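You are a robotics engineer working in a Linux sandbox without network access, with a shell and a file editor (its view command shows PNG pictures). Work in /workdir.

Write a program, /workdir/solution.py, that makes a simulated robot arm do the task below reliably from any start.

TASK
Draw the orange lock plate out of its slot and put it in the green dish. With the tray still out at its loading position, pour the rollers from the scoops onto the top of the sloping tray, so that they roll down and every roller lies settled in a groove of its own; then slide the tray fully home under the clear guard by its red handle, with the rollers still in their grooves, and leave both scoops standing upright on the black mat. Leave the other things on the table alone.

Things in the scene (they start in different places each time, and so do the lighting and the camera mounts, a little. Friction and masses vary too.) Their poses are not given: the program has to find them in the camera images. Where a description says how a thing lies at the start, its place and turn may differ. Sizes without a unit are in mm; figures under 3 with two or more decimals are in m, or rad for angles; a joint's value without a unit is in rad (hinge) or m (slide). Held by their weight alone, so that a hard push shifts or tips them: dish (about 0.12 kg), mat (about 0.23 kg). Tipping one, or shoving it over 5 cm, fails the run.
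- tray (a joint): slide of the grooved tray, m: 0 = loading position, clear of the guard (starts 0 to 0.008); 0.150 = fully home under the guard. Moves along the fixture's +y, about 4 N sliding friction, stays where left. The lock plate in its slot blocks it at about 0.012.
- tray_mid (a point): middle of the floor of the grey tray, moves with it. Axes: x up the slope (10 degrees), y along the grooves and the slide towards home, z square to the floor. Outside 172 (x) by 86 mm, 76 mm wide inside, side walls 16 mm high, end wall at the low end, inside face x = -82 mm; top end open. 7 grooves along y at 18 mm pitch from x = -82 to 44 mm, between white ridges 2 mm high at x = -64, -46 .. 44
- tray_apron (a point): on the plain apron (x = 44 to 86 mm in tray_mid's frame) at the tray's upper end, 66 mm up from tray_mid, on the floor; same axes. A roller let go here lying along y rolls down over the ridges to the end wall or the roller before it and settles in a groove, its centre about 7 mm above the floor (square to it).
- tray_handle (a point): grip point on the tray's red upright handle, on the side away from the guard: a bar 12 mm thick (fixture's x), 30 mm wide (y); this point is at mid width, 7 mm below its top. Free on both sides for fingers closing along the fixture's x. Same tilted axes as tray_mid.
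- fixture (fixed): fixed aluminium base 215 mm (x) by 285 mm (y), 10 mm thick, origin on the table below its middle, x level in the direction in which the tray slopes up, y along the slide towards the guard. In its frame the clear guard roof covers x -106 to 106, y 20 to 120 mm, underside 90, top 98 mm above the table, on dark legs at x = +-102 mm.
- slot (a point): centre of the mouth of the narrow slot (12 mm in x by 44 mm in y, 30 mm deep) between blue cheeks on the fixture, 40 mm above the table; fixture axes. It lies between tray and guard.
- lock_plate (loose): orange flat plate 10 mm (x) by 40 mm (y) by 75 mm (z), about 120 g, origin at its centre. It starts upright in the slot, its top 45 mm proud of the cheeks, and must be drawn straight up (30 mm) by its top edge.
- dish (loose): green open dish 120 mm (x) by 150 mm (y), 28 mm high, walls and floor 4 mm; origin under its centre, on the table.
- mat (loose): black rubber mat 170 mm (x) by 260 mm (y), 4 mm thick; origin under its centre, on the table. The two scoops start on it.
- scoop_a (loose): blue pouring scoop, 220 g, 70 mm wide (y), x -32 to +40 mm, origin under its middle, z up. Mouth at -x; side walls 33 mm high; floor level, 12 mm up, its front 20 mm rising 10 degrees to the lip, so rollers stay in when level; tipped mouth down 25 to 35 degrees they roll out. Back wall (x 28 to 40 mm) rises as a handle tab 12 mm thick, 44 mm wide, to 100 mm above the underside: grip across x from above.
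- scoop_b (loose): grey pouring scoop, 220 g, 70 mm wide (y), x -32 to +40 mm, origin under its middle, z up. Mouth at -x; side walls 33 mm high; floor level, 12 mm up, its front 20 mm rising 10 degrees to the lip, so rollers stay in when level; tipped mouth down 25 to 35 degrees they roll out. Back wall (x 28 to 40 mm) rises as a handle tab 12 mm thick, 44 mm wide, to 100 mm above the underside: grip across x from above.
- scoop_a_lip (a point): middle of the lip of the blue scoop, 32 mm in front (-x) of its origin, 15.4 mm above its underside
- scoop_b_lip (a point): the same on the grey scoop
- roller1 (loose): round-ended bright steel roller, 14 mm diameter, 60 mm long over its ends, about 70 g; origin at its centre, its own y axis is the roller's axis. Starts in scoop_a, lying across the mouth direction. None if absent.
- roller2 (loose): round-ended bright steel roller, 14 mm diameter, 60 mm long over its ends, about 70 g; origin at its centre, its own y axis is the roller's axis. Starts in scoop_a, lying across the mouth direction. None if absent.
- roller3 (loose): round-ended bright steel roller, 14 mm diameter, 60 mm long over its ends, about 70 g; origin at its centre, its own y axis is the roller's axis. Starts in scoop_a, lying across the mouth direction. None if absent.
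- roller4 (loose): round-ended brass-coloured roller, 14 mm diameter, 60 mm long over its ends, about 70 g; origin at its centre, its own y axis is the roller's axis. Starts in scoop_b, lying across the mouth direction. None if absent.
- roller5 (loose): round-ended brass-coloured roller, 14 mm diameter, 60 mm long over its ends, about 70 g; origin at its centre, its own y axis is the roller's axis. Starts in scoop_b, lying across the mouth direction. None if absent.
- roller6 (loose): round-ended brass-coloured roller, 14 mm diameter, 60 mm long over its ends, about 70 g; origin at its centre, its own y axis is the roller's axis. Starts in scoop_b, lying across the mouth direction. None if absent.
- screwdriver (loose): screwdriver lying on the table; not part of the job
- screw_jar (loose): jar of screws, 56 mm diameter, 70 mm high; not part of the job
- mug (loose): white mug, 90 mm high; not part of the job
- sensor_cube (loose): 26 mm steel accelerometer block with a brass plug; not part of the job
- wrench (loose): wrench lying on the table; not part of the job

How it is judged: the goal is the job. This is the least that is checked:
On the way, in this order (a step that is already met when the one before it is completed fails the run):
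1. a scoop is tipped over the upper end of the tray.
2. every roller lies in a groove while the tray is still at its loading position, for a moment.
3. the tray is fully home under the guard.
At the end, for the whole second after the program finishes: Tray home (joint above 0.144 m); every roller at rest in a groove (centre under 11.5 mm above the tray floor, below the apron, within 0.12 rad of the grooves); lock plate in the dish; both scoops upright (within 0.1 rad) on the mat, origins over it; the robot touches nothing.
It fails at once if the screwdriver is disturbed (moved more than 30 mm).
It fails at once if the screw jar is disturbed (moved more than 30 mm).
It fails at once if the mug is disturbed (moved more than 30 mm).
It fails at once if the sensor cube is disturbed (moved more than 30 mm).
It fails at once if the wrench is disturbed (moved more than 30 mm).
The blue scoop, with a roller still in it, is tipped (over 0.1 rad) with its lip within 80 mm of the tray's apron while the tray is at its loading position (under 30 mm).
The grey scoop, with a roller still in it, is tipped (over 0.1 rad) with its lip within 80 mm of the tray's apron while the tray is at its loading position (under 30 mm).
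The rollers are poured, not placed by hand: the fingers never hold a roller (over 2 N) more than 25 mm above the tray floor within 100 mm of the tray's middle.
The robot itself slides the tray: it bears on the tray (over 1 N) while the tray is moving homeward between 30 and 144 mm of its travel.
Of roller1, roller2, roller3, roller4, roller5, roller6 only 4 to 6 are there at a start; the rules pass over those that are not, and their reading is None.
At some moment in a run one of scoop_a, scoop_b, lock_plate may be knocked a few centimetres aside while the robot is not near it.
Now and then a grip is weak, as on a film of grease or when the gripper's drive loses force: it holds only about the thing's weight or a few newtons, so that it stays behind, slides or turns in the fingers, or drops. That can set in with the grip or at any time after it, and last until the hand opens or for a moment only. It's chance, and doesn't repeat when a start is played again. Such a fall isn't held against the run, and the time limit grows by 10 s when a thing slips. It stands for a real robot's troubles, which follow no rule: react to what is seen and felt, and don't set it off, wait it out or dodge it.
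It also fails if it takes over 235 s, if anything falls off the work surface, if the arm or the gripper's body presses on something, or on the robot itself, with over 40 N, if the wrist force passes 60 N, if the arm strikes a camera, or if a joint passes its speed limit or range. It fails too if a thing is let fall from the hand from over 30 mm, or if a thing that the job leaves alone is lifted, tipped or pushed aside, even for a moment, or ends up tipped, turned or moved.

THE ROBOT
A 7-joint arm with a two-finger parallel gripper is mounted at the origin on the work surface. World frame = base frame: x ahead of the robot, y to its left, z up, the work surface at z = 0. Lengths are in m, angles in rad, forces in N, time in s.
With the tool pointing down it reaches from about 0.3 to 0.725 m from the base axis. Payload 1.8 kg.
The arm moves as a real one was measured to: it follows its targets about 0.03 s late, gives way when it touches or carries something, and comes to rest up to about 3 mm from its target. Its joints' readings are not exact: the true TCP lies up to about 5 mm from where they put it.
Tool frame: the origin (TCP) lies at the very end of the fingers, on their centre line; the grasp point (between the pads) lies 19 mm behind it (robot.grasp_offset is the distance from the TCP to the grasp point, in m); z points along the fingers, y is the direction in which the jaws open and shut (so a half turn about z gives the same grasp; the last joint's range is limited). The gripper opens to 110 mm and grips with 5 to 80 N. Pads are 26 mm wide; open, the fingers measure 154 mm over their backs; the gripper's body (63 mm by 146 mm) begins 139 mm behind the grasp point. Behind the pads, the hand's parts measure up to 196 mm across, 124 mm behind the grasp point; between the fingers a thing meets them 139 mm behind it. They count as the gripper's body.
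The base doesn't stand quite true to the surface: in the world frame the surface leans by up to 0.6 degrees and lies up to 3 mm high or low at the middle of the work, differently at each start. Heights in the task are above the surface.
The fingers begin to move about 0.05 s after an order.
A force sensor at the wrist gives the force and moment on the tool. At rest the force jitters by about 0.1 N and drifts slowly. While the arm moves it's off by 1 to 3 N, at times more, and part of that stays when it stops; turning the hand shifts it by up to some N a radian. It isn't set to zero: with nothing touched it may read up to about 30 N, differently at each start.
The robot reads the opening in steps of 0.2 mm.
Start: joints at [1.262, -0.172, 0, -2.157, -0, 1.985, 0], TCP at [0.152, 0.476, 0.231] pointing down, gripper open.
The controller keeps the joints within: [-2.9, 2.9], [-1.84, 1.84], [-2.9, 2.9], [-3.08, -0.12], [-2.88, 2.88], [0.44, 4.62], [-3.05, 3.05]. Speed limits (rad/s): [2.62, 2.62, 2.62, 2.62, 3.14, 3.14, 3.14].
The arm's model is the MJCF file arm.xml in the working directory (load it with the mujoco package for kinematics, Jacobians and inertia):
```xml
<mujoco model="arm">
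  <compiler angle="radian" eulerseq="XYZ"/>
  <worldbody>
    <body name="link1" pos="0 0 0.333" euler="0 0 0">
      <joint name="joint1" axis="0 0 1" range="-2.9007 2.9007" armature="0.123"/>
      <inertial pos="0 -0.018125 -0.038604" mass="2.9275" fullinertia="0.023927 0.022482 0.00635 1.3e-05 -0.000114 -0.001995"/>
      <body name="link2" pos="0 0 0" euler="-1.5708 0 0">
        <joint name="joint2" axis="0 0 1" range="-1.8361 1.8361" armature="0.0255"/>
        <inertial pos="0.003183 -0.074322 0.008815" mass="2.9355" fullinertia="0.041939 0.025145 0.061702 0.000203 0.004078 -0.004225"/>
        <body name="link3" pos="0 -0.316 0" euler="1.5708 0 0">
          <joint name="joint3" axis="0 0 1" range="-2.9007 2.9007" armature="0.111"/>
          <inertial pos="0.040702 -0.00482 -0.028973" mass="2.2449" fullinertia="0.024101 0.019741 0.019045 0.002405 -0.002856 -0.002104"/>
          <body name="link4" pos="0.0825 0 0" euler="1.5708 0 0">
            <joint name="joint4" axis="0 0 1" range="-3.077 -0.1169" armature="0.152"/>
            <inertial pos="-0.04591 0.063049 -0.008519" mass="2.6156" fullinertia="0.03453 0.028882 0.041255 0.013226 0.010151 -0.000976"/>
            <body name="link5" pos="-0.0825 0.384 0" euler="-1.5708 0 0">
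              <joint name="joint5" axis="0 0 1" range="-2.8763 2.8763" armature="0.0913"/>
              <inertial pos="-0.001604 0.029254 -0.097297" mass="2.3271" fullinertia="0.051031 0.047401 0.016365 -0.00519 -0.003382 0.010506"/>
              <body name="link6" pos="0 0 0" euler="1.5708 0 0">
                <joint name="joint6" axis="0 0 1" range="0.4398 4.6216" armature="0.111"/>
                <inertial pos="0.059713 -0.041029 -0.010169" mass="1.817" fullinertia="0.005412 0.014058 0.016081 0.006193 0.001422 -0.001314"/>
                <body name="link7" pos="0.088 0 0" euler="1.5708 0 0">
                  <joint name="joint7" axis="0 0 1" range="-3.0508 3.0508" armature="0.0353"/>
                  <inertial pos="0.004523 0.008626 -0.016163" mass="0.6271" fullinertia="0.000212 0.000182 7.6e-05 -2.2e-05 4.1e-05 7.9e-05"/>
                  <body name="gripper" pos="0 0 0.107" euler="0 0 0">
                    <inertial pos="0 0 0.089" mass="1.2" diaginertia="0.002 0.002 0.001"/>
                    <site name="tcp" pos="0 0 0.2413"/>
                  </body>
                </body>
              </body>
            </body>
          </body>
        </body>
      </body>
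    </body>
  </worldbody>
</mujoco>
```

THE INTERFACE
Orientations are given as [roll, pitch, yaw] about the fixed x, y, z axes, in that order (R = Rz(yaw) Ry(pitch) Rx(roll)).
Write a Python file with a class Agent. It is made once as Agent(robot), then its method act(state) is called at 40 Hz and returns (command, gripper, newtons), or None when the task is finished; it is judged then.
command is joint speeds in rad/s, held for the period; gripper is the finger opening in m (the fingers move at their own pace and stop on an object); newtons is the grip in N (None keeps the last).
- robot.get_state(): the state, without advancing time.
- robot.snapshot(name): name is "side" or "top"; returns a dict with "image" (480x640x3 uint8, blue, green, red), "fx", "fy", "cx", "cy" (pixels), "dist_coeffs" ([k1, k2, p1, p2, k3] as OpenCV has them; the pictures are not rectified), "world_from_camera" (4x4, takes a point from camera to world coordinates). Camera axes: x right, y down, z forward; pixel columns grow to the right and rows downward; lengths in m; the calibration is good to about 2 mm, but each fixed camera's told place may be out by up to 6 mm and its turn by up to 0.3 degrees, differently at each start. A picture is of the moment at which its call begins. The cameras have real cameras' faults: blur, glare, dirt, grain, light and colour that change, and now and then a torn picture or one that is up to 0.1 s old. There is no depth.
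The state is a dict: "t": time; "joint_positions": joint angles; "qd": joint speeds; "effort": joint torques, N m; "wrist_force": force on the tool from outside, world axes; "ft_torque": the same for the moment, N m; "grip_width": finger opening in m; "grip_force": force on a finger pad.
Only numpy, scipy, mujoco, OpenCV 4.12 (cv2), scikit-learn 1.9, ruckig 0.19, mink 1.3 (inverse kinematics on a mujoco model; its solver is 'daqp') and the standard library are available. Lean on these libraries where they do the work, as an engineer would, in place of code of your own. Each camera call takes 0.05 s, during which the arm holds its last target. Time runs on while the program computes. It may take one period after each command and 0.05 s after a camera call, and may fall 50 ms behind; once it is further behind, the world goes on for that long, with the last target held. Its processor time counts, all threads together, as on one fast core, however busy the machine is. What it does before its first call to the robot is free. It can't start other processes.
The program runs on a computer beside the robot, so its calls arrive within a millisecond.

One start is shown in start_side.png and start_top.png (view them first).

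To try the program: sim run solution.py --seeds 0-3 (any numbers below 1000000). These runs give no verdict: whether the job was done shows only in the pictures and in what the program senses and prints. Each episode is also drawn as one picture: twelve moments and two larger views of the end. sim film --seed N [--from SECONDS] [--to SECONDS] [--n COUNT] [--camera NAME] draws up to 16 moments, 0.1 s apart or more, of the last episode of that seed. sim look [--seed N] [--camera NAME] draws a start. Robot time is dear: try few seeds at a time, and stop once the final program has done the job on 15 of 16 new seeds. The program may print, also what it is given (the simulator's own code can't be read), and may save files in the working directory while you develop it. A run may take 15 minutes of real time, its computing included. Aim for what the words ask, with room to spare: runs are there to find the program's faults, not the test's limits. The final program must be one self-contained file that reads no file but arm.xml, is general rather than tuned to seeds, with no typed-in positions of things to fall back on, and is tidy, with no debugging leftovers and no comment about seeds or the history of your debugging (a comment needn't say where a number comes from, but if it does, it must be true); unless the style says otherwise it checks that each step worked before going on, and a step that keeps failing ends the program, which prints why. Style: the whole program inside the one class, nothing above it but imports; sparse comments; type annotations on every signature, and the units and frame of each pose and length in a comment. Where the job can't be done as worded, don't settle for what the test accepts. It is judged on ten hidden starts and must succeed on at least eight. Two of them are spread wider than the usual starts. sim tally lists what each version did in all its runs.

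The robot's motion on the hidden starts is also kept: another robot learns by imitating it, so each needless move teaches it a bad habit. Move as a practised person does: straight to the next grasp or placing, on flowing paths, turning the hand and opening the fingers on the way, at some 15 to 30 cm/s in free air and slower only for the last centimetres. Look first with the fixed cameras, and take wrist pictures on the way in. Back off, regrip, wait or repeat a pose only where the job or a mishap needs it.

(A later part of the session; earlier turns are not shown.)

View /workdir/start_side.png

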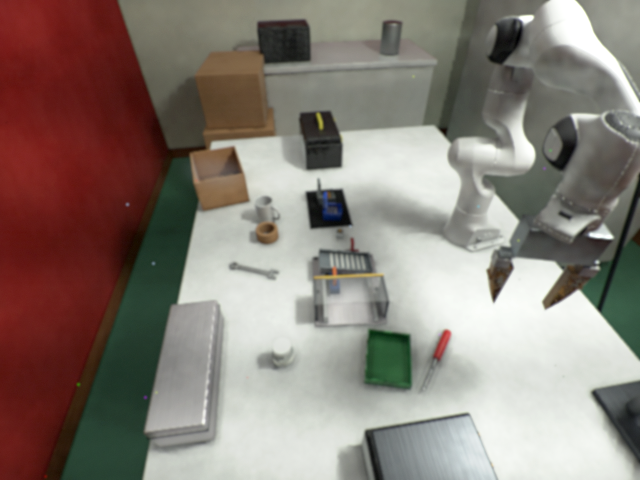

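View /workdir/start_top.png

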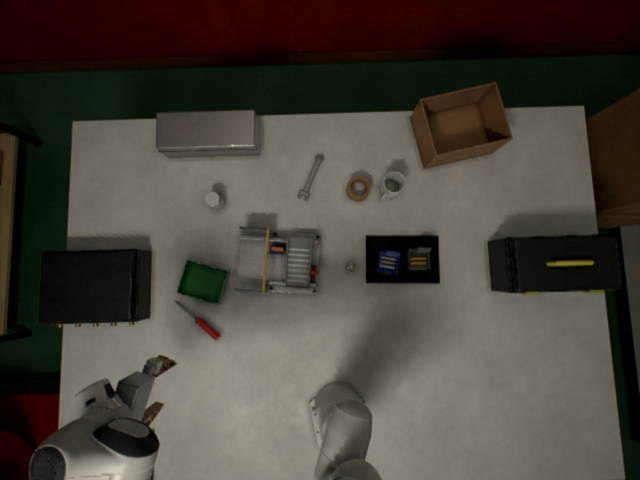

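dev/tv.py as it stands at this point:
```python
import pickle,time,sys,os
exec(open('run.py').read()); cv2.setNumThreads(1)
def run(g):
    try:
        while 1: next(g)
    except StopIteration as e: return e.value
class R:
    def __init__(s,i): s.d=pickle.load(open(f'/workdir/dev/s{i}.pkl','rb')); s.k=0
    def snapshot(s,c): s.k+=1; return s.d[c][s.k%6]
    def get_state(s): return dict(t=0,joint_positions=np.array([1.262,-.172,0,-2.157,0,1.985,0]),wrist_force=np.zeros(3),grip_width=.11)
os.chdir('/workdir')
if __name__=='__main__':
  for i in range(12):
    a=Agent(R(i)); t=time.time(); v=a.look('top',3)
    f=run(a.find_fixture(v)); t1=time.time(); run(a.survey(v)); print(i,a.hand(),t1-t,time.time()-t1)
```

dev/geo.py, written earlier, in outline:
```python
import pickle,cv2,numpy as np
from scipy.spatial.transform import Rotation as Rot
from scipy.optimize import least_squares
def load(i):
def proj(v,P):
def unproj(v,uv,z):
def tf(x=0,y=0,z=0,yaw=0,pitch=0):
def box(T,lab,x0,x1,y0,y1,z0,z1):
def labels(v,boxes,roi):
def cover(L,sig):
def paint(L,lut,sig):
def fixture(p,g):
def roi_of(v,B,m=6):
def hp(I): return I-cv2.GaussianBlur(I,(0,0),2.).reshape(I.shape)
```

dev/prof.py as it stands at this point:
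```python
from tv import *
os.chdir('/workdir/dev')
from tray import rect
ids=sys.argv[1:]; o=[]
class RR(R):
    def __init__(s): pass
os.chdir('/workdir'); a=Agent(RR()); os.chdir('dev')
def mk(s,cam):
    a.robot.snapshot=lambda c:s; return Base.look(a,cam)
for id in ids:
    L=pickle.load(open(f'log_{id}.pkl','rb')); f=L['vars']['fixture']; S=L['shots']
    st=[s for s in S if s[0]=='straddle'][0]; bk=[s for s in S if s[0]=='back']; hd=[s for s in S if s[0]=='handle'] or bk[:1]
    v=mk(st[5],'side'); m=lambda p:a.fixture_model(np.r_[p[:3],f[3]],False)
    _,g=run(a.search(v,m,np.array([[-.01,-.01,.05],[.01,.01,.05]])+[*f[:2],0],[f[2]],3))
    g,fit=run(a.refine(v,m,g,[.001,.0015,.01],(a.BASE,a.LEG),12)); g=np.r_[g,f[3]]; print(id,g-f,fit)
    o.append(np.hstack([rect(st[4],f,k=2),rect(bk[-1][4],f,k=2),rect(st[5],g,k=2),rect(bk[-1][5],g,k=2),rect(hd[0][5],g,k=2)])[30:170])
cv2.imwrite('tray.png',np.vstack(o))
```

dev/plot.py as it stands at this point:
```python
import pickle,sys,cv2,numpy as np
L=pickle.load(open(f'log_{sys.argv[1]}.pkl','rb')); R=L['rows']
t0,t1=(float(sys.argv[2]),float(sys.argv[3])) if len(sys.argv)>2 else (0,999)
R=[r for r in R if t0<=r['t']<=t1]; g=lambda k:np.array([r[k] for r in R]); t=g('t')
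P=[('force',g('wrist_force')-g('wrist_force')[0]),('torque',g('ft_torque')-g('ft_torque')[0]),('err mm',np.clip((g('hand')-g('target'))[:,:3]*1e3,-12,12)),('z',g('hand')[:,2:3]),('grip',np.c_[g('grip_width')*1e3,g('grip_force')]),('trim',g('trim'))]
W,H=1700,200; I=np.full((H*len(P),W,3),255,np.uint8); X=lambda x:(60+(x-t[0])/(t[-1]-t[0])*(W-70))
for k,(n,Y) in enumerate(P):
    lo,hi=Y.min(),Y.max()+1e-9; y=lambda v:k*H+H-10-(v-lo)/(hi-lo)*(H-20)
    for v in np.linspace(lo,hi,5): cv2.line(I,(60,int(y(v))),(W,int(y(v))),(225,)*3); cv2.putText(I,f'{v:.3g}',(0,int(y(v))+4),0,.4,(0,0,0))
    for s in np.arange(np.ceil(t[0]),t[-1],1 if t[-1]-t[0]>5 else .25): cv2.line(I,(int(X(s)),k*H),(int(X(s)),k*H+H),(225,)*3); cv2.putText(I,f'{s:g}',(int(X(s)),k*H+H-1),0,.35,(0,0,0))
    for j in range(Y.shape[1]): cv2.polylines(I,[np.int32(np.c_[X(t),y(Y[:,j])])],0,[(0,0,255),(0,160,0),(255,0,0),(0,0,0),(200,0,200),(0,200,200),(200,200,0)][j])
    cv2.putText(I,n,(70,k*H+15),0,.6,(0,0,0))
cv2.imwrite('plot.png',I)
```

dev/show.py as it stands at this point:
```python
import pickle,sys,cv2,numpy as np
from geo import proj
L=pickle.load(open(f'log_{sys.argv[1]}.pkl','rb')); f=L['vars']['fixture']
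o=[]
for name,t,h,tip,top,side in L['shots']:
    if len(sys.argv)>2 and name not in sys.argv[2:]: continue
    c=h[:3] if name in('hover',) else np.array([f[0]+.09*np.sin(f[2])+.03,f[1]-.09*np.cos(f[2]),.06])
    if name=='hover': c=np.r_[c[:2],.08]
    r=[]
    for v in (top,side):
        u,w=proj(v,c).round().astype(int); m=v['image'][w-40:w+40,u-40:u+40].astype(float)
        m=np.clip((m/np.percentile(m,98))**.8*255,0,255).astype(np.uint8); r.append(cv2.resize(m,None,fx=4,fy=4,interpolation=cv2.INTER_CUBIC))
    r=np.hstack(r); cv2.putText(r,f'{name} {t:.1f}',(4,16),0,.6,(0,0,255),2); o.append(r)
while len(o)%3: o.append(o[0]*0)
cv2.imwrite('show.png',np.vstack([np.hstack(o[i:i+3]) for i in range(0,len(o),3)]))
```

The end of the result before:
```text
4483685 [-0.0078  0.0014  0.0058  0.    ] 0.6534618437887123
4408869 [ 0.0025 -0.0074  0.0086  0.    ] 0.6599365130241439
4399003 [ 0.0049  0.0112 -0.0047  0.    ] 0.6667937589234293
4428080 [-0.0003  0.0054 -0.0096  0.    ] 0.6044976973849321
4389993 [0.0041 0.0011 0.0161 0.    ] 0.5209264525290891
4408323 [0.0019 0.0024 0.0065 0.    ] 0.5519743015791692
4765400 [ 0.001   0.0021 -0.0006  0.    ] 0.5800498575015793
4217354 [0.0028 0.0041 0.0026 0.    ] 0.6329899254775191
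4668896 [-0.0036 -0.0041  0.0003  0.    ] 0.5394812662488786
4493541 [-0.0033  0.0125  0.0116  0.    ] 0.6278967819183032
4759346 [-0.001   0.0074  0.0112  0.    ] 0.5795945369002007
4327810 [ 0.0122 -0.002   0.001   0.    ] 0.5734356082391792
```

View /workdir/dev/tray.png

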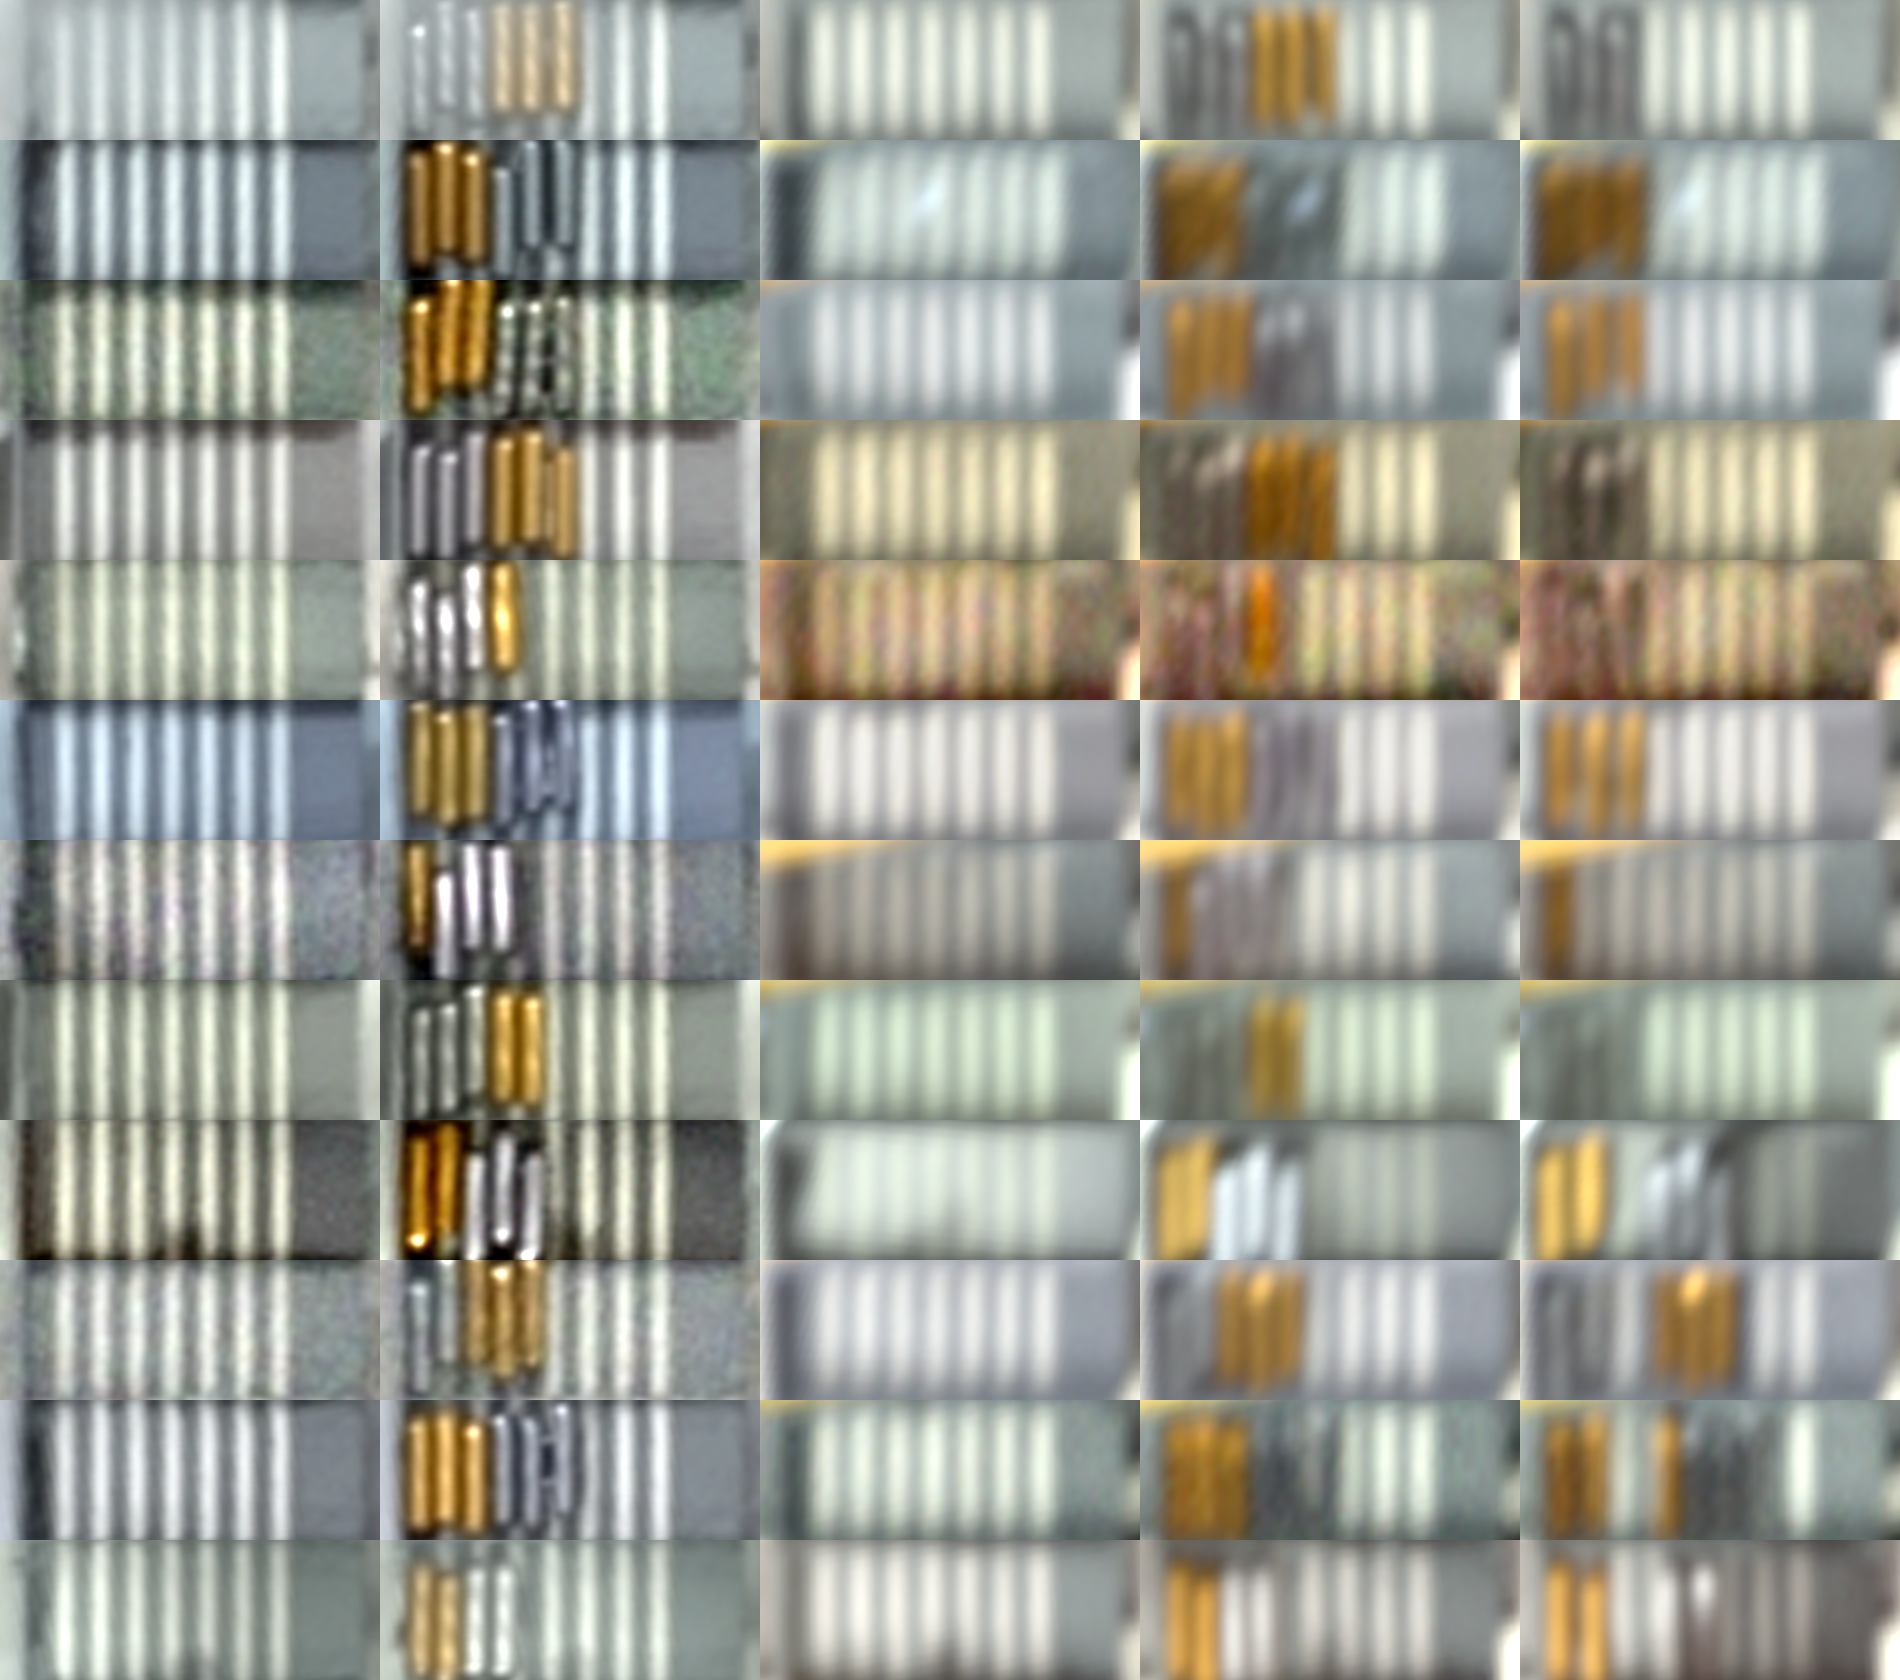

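```bash
cd /workdir/dev; cat > scan.py <<'E'
from tv import *
from scipy.signal import find_peaks
class RR(R):
    def __init__(s): pass
a=Agent(RR()); os.chdir('dev')
def mk(s,cam):
    a.robot.snapshot=lambda c:s; return Base.look(a,cam)
if __name__=='__main__':
  for id in sys.argv[1:]:
    L=pickle.load(open(f'log_{id}.pkl','rb')); V=L['vars']; S=L['shots']; a.mat=V['mat']; print(id)
    for p in V['scoops']:
        o=[]
        for s in S:
            if s[0] in('dish','over','slow','handle','end'):
                g,fit=run(a.fit_scoop(mk(s[4],'top'),p,V['scoops'][p][0])); o.append(f"{s[0]}:{np.linalg.norm(g[:2]-V['scoops'][p][0][:2])*1e3:.1f}/{fit:.2f}")
        print('  ',p,*o)
    R_=L['rows']; t=np.array([r['t'] for r in R_]); F=np.array([r['wrist_force'] for r in R_]); T=np.array([r['ft_torque'] for r in R_]); Z=a.rotation(a.level(V['fixture']))
    if id in('4668896','4493541'):
      for s in S:
        if s[0]=='over':
            i=np.searchsorted(t,s[1])+8; j=i+np.argmax(F[i:,2]-F[i:i+4,2].mean()>3); print('  touch',t[j])
            for k in range(j-1,j+8,2): print('     ',(F[k]-F[j-8:j-2].mean(0))@Z,(T[k]-T[j-8:j-2].mean(0))@Z)
E
python scan.py 4483685 4408869 4399003 4428080 4389993 4408323 4765400 4217354 4668896 4493541 4759346 4327810
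```

```text
4483685
   14 dish:0.3/0.62 over:2.3/0.01 slow:0.1/0.01 over:2.7/0.60 slow:2.7/0.60 end:1.8/0.14
   4 dish:0.3/0.61 over:0.0/0.67 slow:0.0/0.67 over:0.4/0.02 slow:1.5/0.03 end:3.2/0.56
4408869
   14 dish:0.1/0.63 over:0.1/0.63 slow:0.1/0.65 over:2.5/0.06 slow:1.3/0.14 end:1.9/0.53
   4 dish:0.2/0.56 over:1.1/0.02 slow:3.1/0.02 over:3.2/0.54 slow:8.1/0.28 end:8.0/0.25
4399003
   14 dish:0.1/0.55 over:0.4/0.52 slow:0.6/0.46 over:0.3/0.58 slow:0.4/0.78 end:3.6/0.53
   4 dish:0.3/0.54 over:1.4/0.01 slow:3.9/-0.13 over:3.5/0.38 slow:3.0/0.32 end:3.9/0.47
4428080
   14 dish:0.1/0.61 over:1.9/0.04 slow:2.9/0.10 over:1.6/0.53 slow:1.3/0.54 end:1.3/0.54
   4 dish:0.0/0.58 over:0.0/0.61 slow:0.1/0.61 over:6.1/0.32 slow:7.4/0.32 end:0.8/0.49
4389993
   14 dish:0.1/0.67 over:4.9/0.54 slow:7.9/0.50 over:1.0/0.66 slow:1.0/0.66 end:1.1/0.67
   4 dish:0.0/0.69 over:0.1/0.69 slow:0.0/0.68 over:9.8/0.47 slow:11.0/0.49 end:0.9/0.63
4408323
   14 dish:0.3/0.63 over:0.1/0.65 slow:0.1/0.64 over:2.4/0.03 slow:0.8/0.01 end:3.3/0.54
   4 dish:0.1/0.64 over:0.8/0.02 slow:1.5/0.02 over:3.6/0.57 slow:3.5/0.56 end:3.4/0.52
4765400
   14 dish:0.1/0.60 over:0.1/0.61 slow:8.2/0.46 over:3.9/0.16 slow:0.7/0.15 end:6.6/0.31
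   4 dish:0.3/0.61 over:0.7/0.06 slow:3.1/0.04 over:2.9/0.47 slow:2.0/0.31 end:2.9/0.40
4217354
   14 dish:0.1/0.62 over:1.5/0.01 slow:0.8/0.01 over:2.9/0.59 slow:2.9/0.59 end:2.8/0.60
   4 dish:0.0/0.61 over:0.3/0.61 slow:0.3/0.61 over:4.9/0.26 slow:3.3/0.25 end:4.7/0.17
4668896
   14 dish:0.3/0.58 over:0.3/0.57 slow:0.2/0.58 over:2.9/0.12 slow:4.2/0.08 handle:2.0/0.59 end:1.9/0.58
   4 dish:0.1/0.53 over:3.1/0.03 slow:2.1/0.02 over:1.3/0.46 slow:1.3/0.45 handle:1.2/0.48 end:1.0/0.46
  touch 16.6417
      [-0.0452  0.2595  2.4217] [ 0.0484  0.0158 -0.0002]
      [-0.787  -0.1     4.0589] [-0.0585  0.4559 -0.0064]
      [-0.0335 -0.0255  0.7584] [-0.0204  0.032  -0.0014]
      [-0.3267  0.0902  2.9174] [-0.0201  0.2398 -0.0021]
      [-0.2226 -0.1058  2.4277] [-0.0331  0.3052 -0.0093]
  touch 32.6667
      [-0.107  -0.0209  0.9982] [-0.0578  0.0907  0.0065]
      [-0.594  -0.3765  4.2368] [0.079  0.5285 0.0411]
      [ 0.0362 -0.4476  1.594 ] [-0.0136  0.0224 -0.003 ]
      [-0.0313 -0.5438  2.0508] [-0.048   0.1097  0.0213]
      [-0.0811 -0.5538  2.7631] [-0.005   0.3349  0.0295]
4493541
   14 dish:0.1/0.53 over:3.0/0.07 slow:2.9/0.13 over:1.6/0.51 slow:2.1/0.43 handle:1.3/0.32 end:1.5/0.35
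   4 dish:0.0/0.51 over:0.0/0.54 slow:0.1/0.48 over:2.7/0.14 slow:3.1/0.13 handle:1.5/0.26 end:1.8/0.26
  touch 15.8417
      [0.1872 0.3161 2.2494] [ 0.0361  0.0696 -0.0021]
      [-0.2234  0.181   3.2913] [-0.1231  0.3393 -0.0247]
      [ 0.197  -0.0548  0.9731] [-0.0334  0.0052  0.0072]
      [-0.0318  0.0152  1.7271] [-0.059   0.0932  0.0014]
      [-0.0818  0.2798  2.6199] [-0.0837  0.2678 -0.0135]
  touch 31.4667
      [-0.2764 -0.3237  0.0735] [-0.0182  0.0306  0.0021]
      [-1.5491 -0.0665  4.9391] [ 0.0039  0.8602 -0.0143]
      [-0.2137 -0.3214  0.5332] [-0.045   0.0336 -0.0002]
      [-0.1233 -0.3344  0.2215] [-0.0622  0.082  -0.0022]
      [-0.9199 -0.0763  2.6237] [-0.0609  0.5956 -0.0092]
4759346
   14 dish:0.2/0.62 over:0.0/0.67 slow:0.0/0.68 over:2.3/0.35 slow:4.9/0.48 handle:1.8/0.62 end:1.9/0.62
   4 dish:0.3/0.64 over:2.8/0.07 slow:3.4/0.04 over:1.9/0.27 slow:2.1/0.30 handle:0.7/0.15 end:2.1/0.30
4327810
   14 dish:0.0/0.65 over:0.1/0.65 slow:0.1/0.65 over:2.7/0.03 slow:2.5/0.04 handle:4.2/0.60 end:4.2/0.60
   4 dish:0.1/0.64 over:2.7/0.03 slow:0.7/0.03 over:1.4/0.56 slow:1.5/0.53 handle:1.6/0.51 end:1.4/0.51
```

```bash
cd /workdir/dev; cat > mat.py <<'E'
import pickle,sys,cv2,numpy as np
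from geo import proj
L=pickle.load(open(f'log_{sys.argv[1]}.pkl','rb')); f=L['vars']['mat']; o=[]
for name,t,h,tip,top,side in L['shots']:
    if len(sys.argv)>2 and name not in sys.argv[2:]: continue
    r=[]
    for v in (top,side):
        u,w=proj(v,np.r_[f[:2],.04]).round().astype(int); m=v['image'][w-35:w+35,u-50:u+50].astype(float)
        m=np.clip((m/np.percentile(m,98))**.7*255,0,255).astype(np.uint8); r.append(cv2.resize(m,None,fx=3,fy=3,interpolation=cv2.INTER_CUBIC))
    r=np.hstack(r); cv2.putText(r,f'{name} {t:.1f}',(4,16),0,.6,(0,0,255),2); o.append(r)
while len(o)%3: o.append(o[0]*0)
cv2.imwrite('show.png',np.vstack([np.hstack(o[i:i+3]) for i in range(0,len(o),3)]))
E
python mat.py 4765400 dish over down slow poured hover straddle
```

View /workdir/dev/show.png

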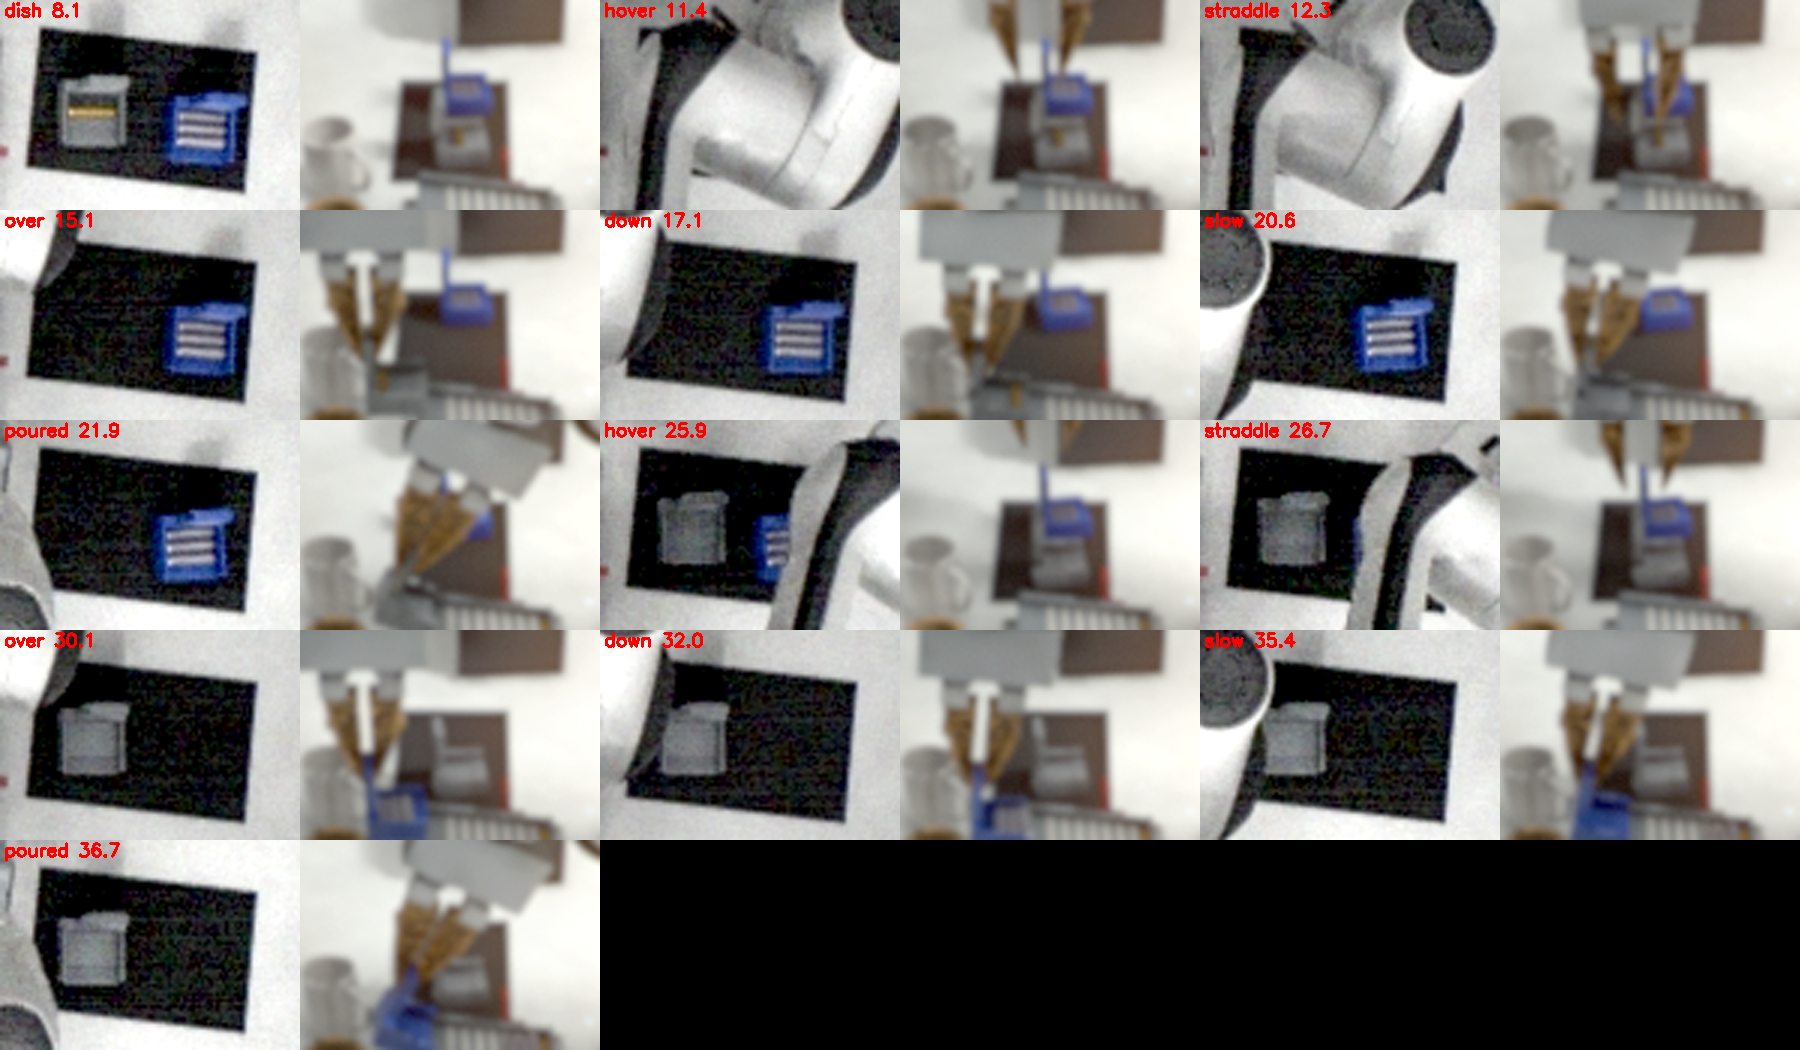

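```bash
cd /workdir/dev; python show.py 4765400 down poured back; cp show.png a.png; python show.py 4408323 down poured back;  python -c "
import cv2,numpy as np; cv2.imwrite('show.png',np.vstack([cv2.imread('a.png'),cv2.imread('show.png')]))"
```

View /workdir/dev/show.png

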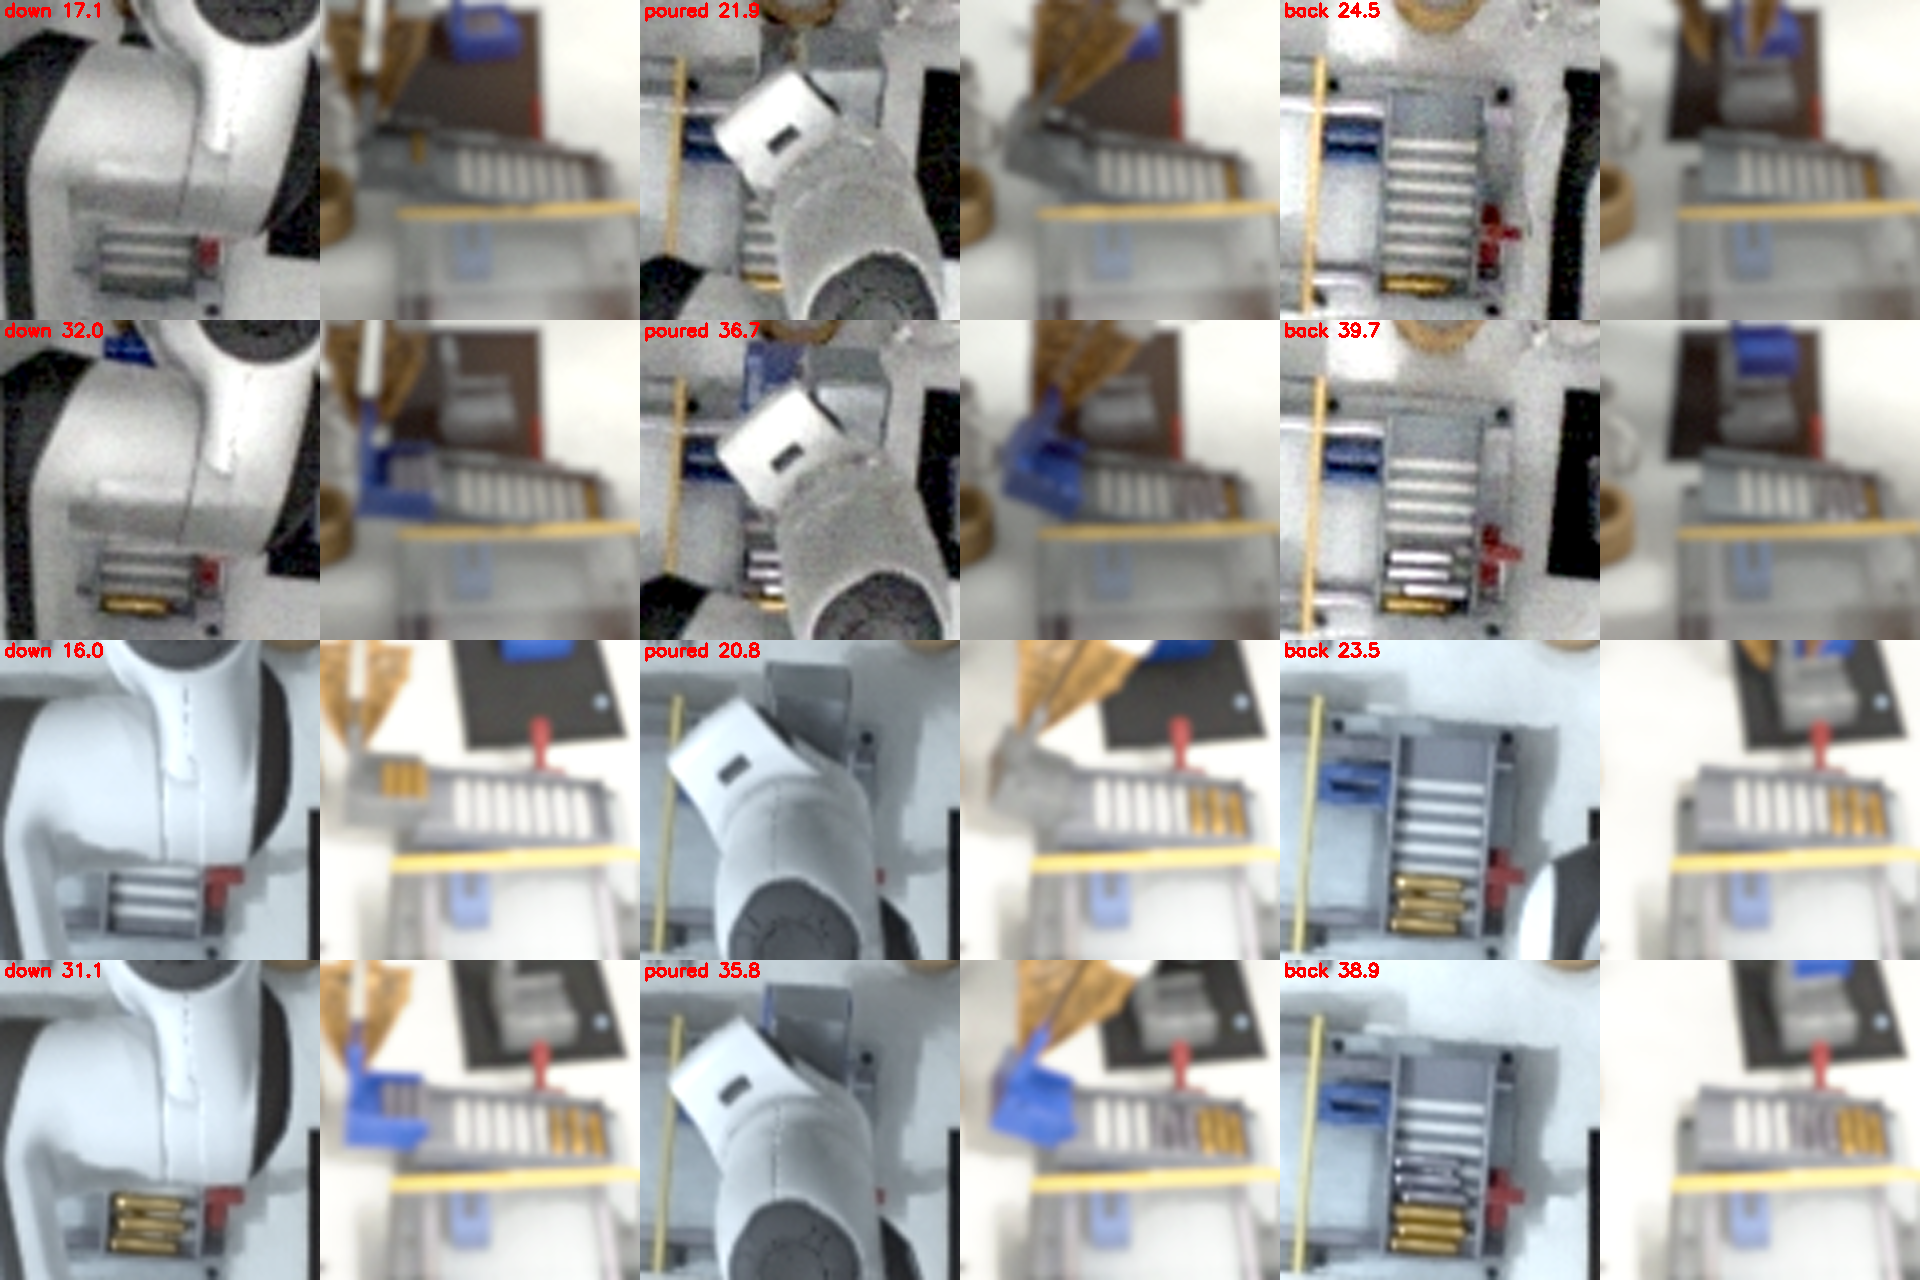

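```bash
cd /workdir/dev; cat > prof.py <<'E'
from scan import *
from scipy.ndimage import gaussian_filter1d as gf
def profile(v,f,slide=None):
    f=np.array(f); f[3]=f[3] if slide is None else slide
    T=a.tray_pose(f); x,y=np.meshgrid(np.arange(-90,80,.5),np.arange(-18,19,3)); P=np.stack([x,y,x*0+8],-1)/1e3@a.rotation(T).T+T[:3]
    return x[0],np.median(cv2.remap(v['image'],a.project(v,P).astype(np.float32),None,cv2.INTER_CUBIC),0)
ids=sys.argv[1:]; I=np.full((140*len(ids),1800,3),255,np.uint8)
for k,id in enumerate(ids):
    L=pickle.load(open(f'log_{id}.pkl','rb')); f=L['vars']['fixture']; S=L['shots']
    st=[s for s in S if s[0]=='straddle'][0]; bk=[s for s in S if s[0]=='back']
    x,ref=profile(mk(st[4],'top'),f); ref=ref[:,2]; lo,hi=ref[60:280].min(),ref[60:280].max()
    for j,s in enumerate(bk[:2]):
        x,p=profile(mk(s[4],'top'),f); X=j*900+(x+90)*5; Y=lambda q:k*140+100-(q-lo)/(hi-lo)*50
        for r in range(-64,45,18): cv2.line(I,(j*900+(r+90)*5,k*140),(j*900+(r+90)*5,k*140+140),(220,)*3)
        cv2.polylines(I,[np.int32(np.c_[X,Y(ref)])],0,(170,170,170)); cv2.polylines(I,[np.int32(np.c_[X,Y(p[:,2])])],0,(0,0,255)); cv2.polylines(I,[np.int32(np.c_[X,Y(p[:,0])])],0,(255,160,120))
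        for i in find_peaks(p[:,2],prominence=.12*(hi-lo))[0]: cv2.putText(I,'%.0f'%x[i],(int(X[i])-8,k*140+135),0,.4,(0,0,0))
cv2.imwrite('plot.png',I)
E
python prof.py 4483685 4408869 4399003 4428080 4389993 4408323 4765400 4217354 4668896 4493541 4759346 4327810
```

View /workdir/dev/plot.png

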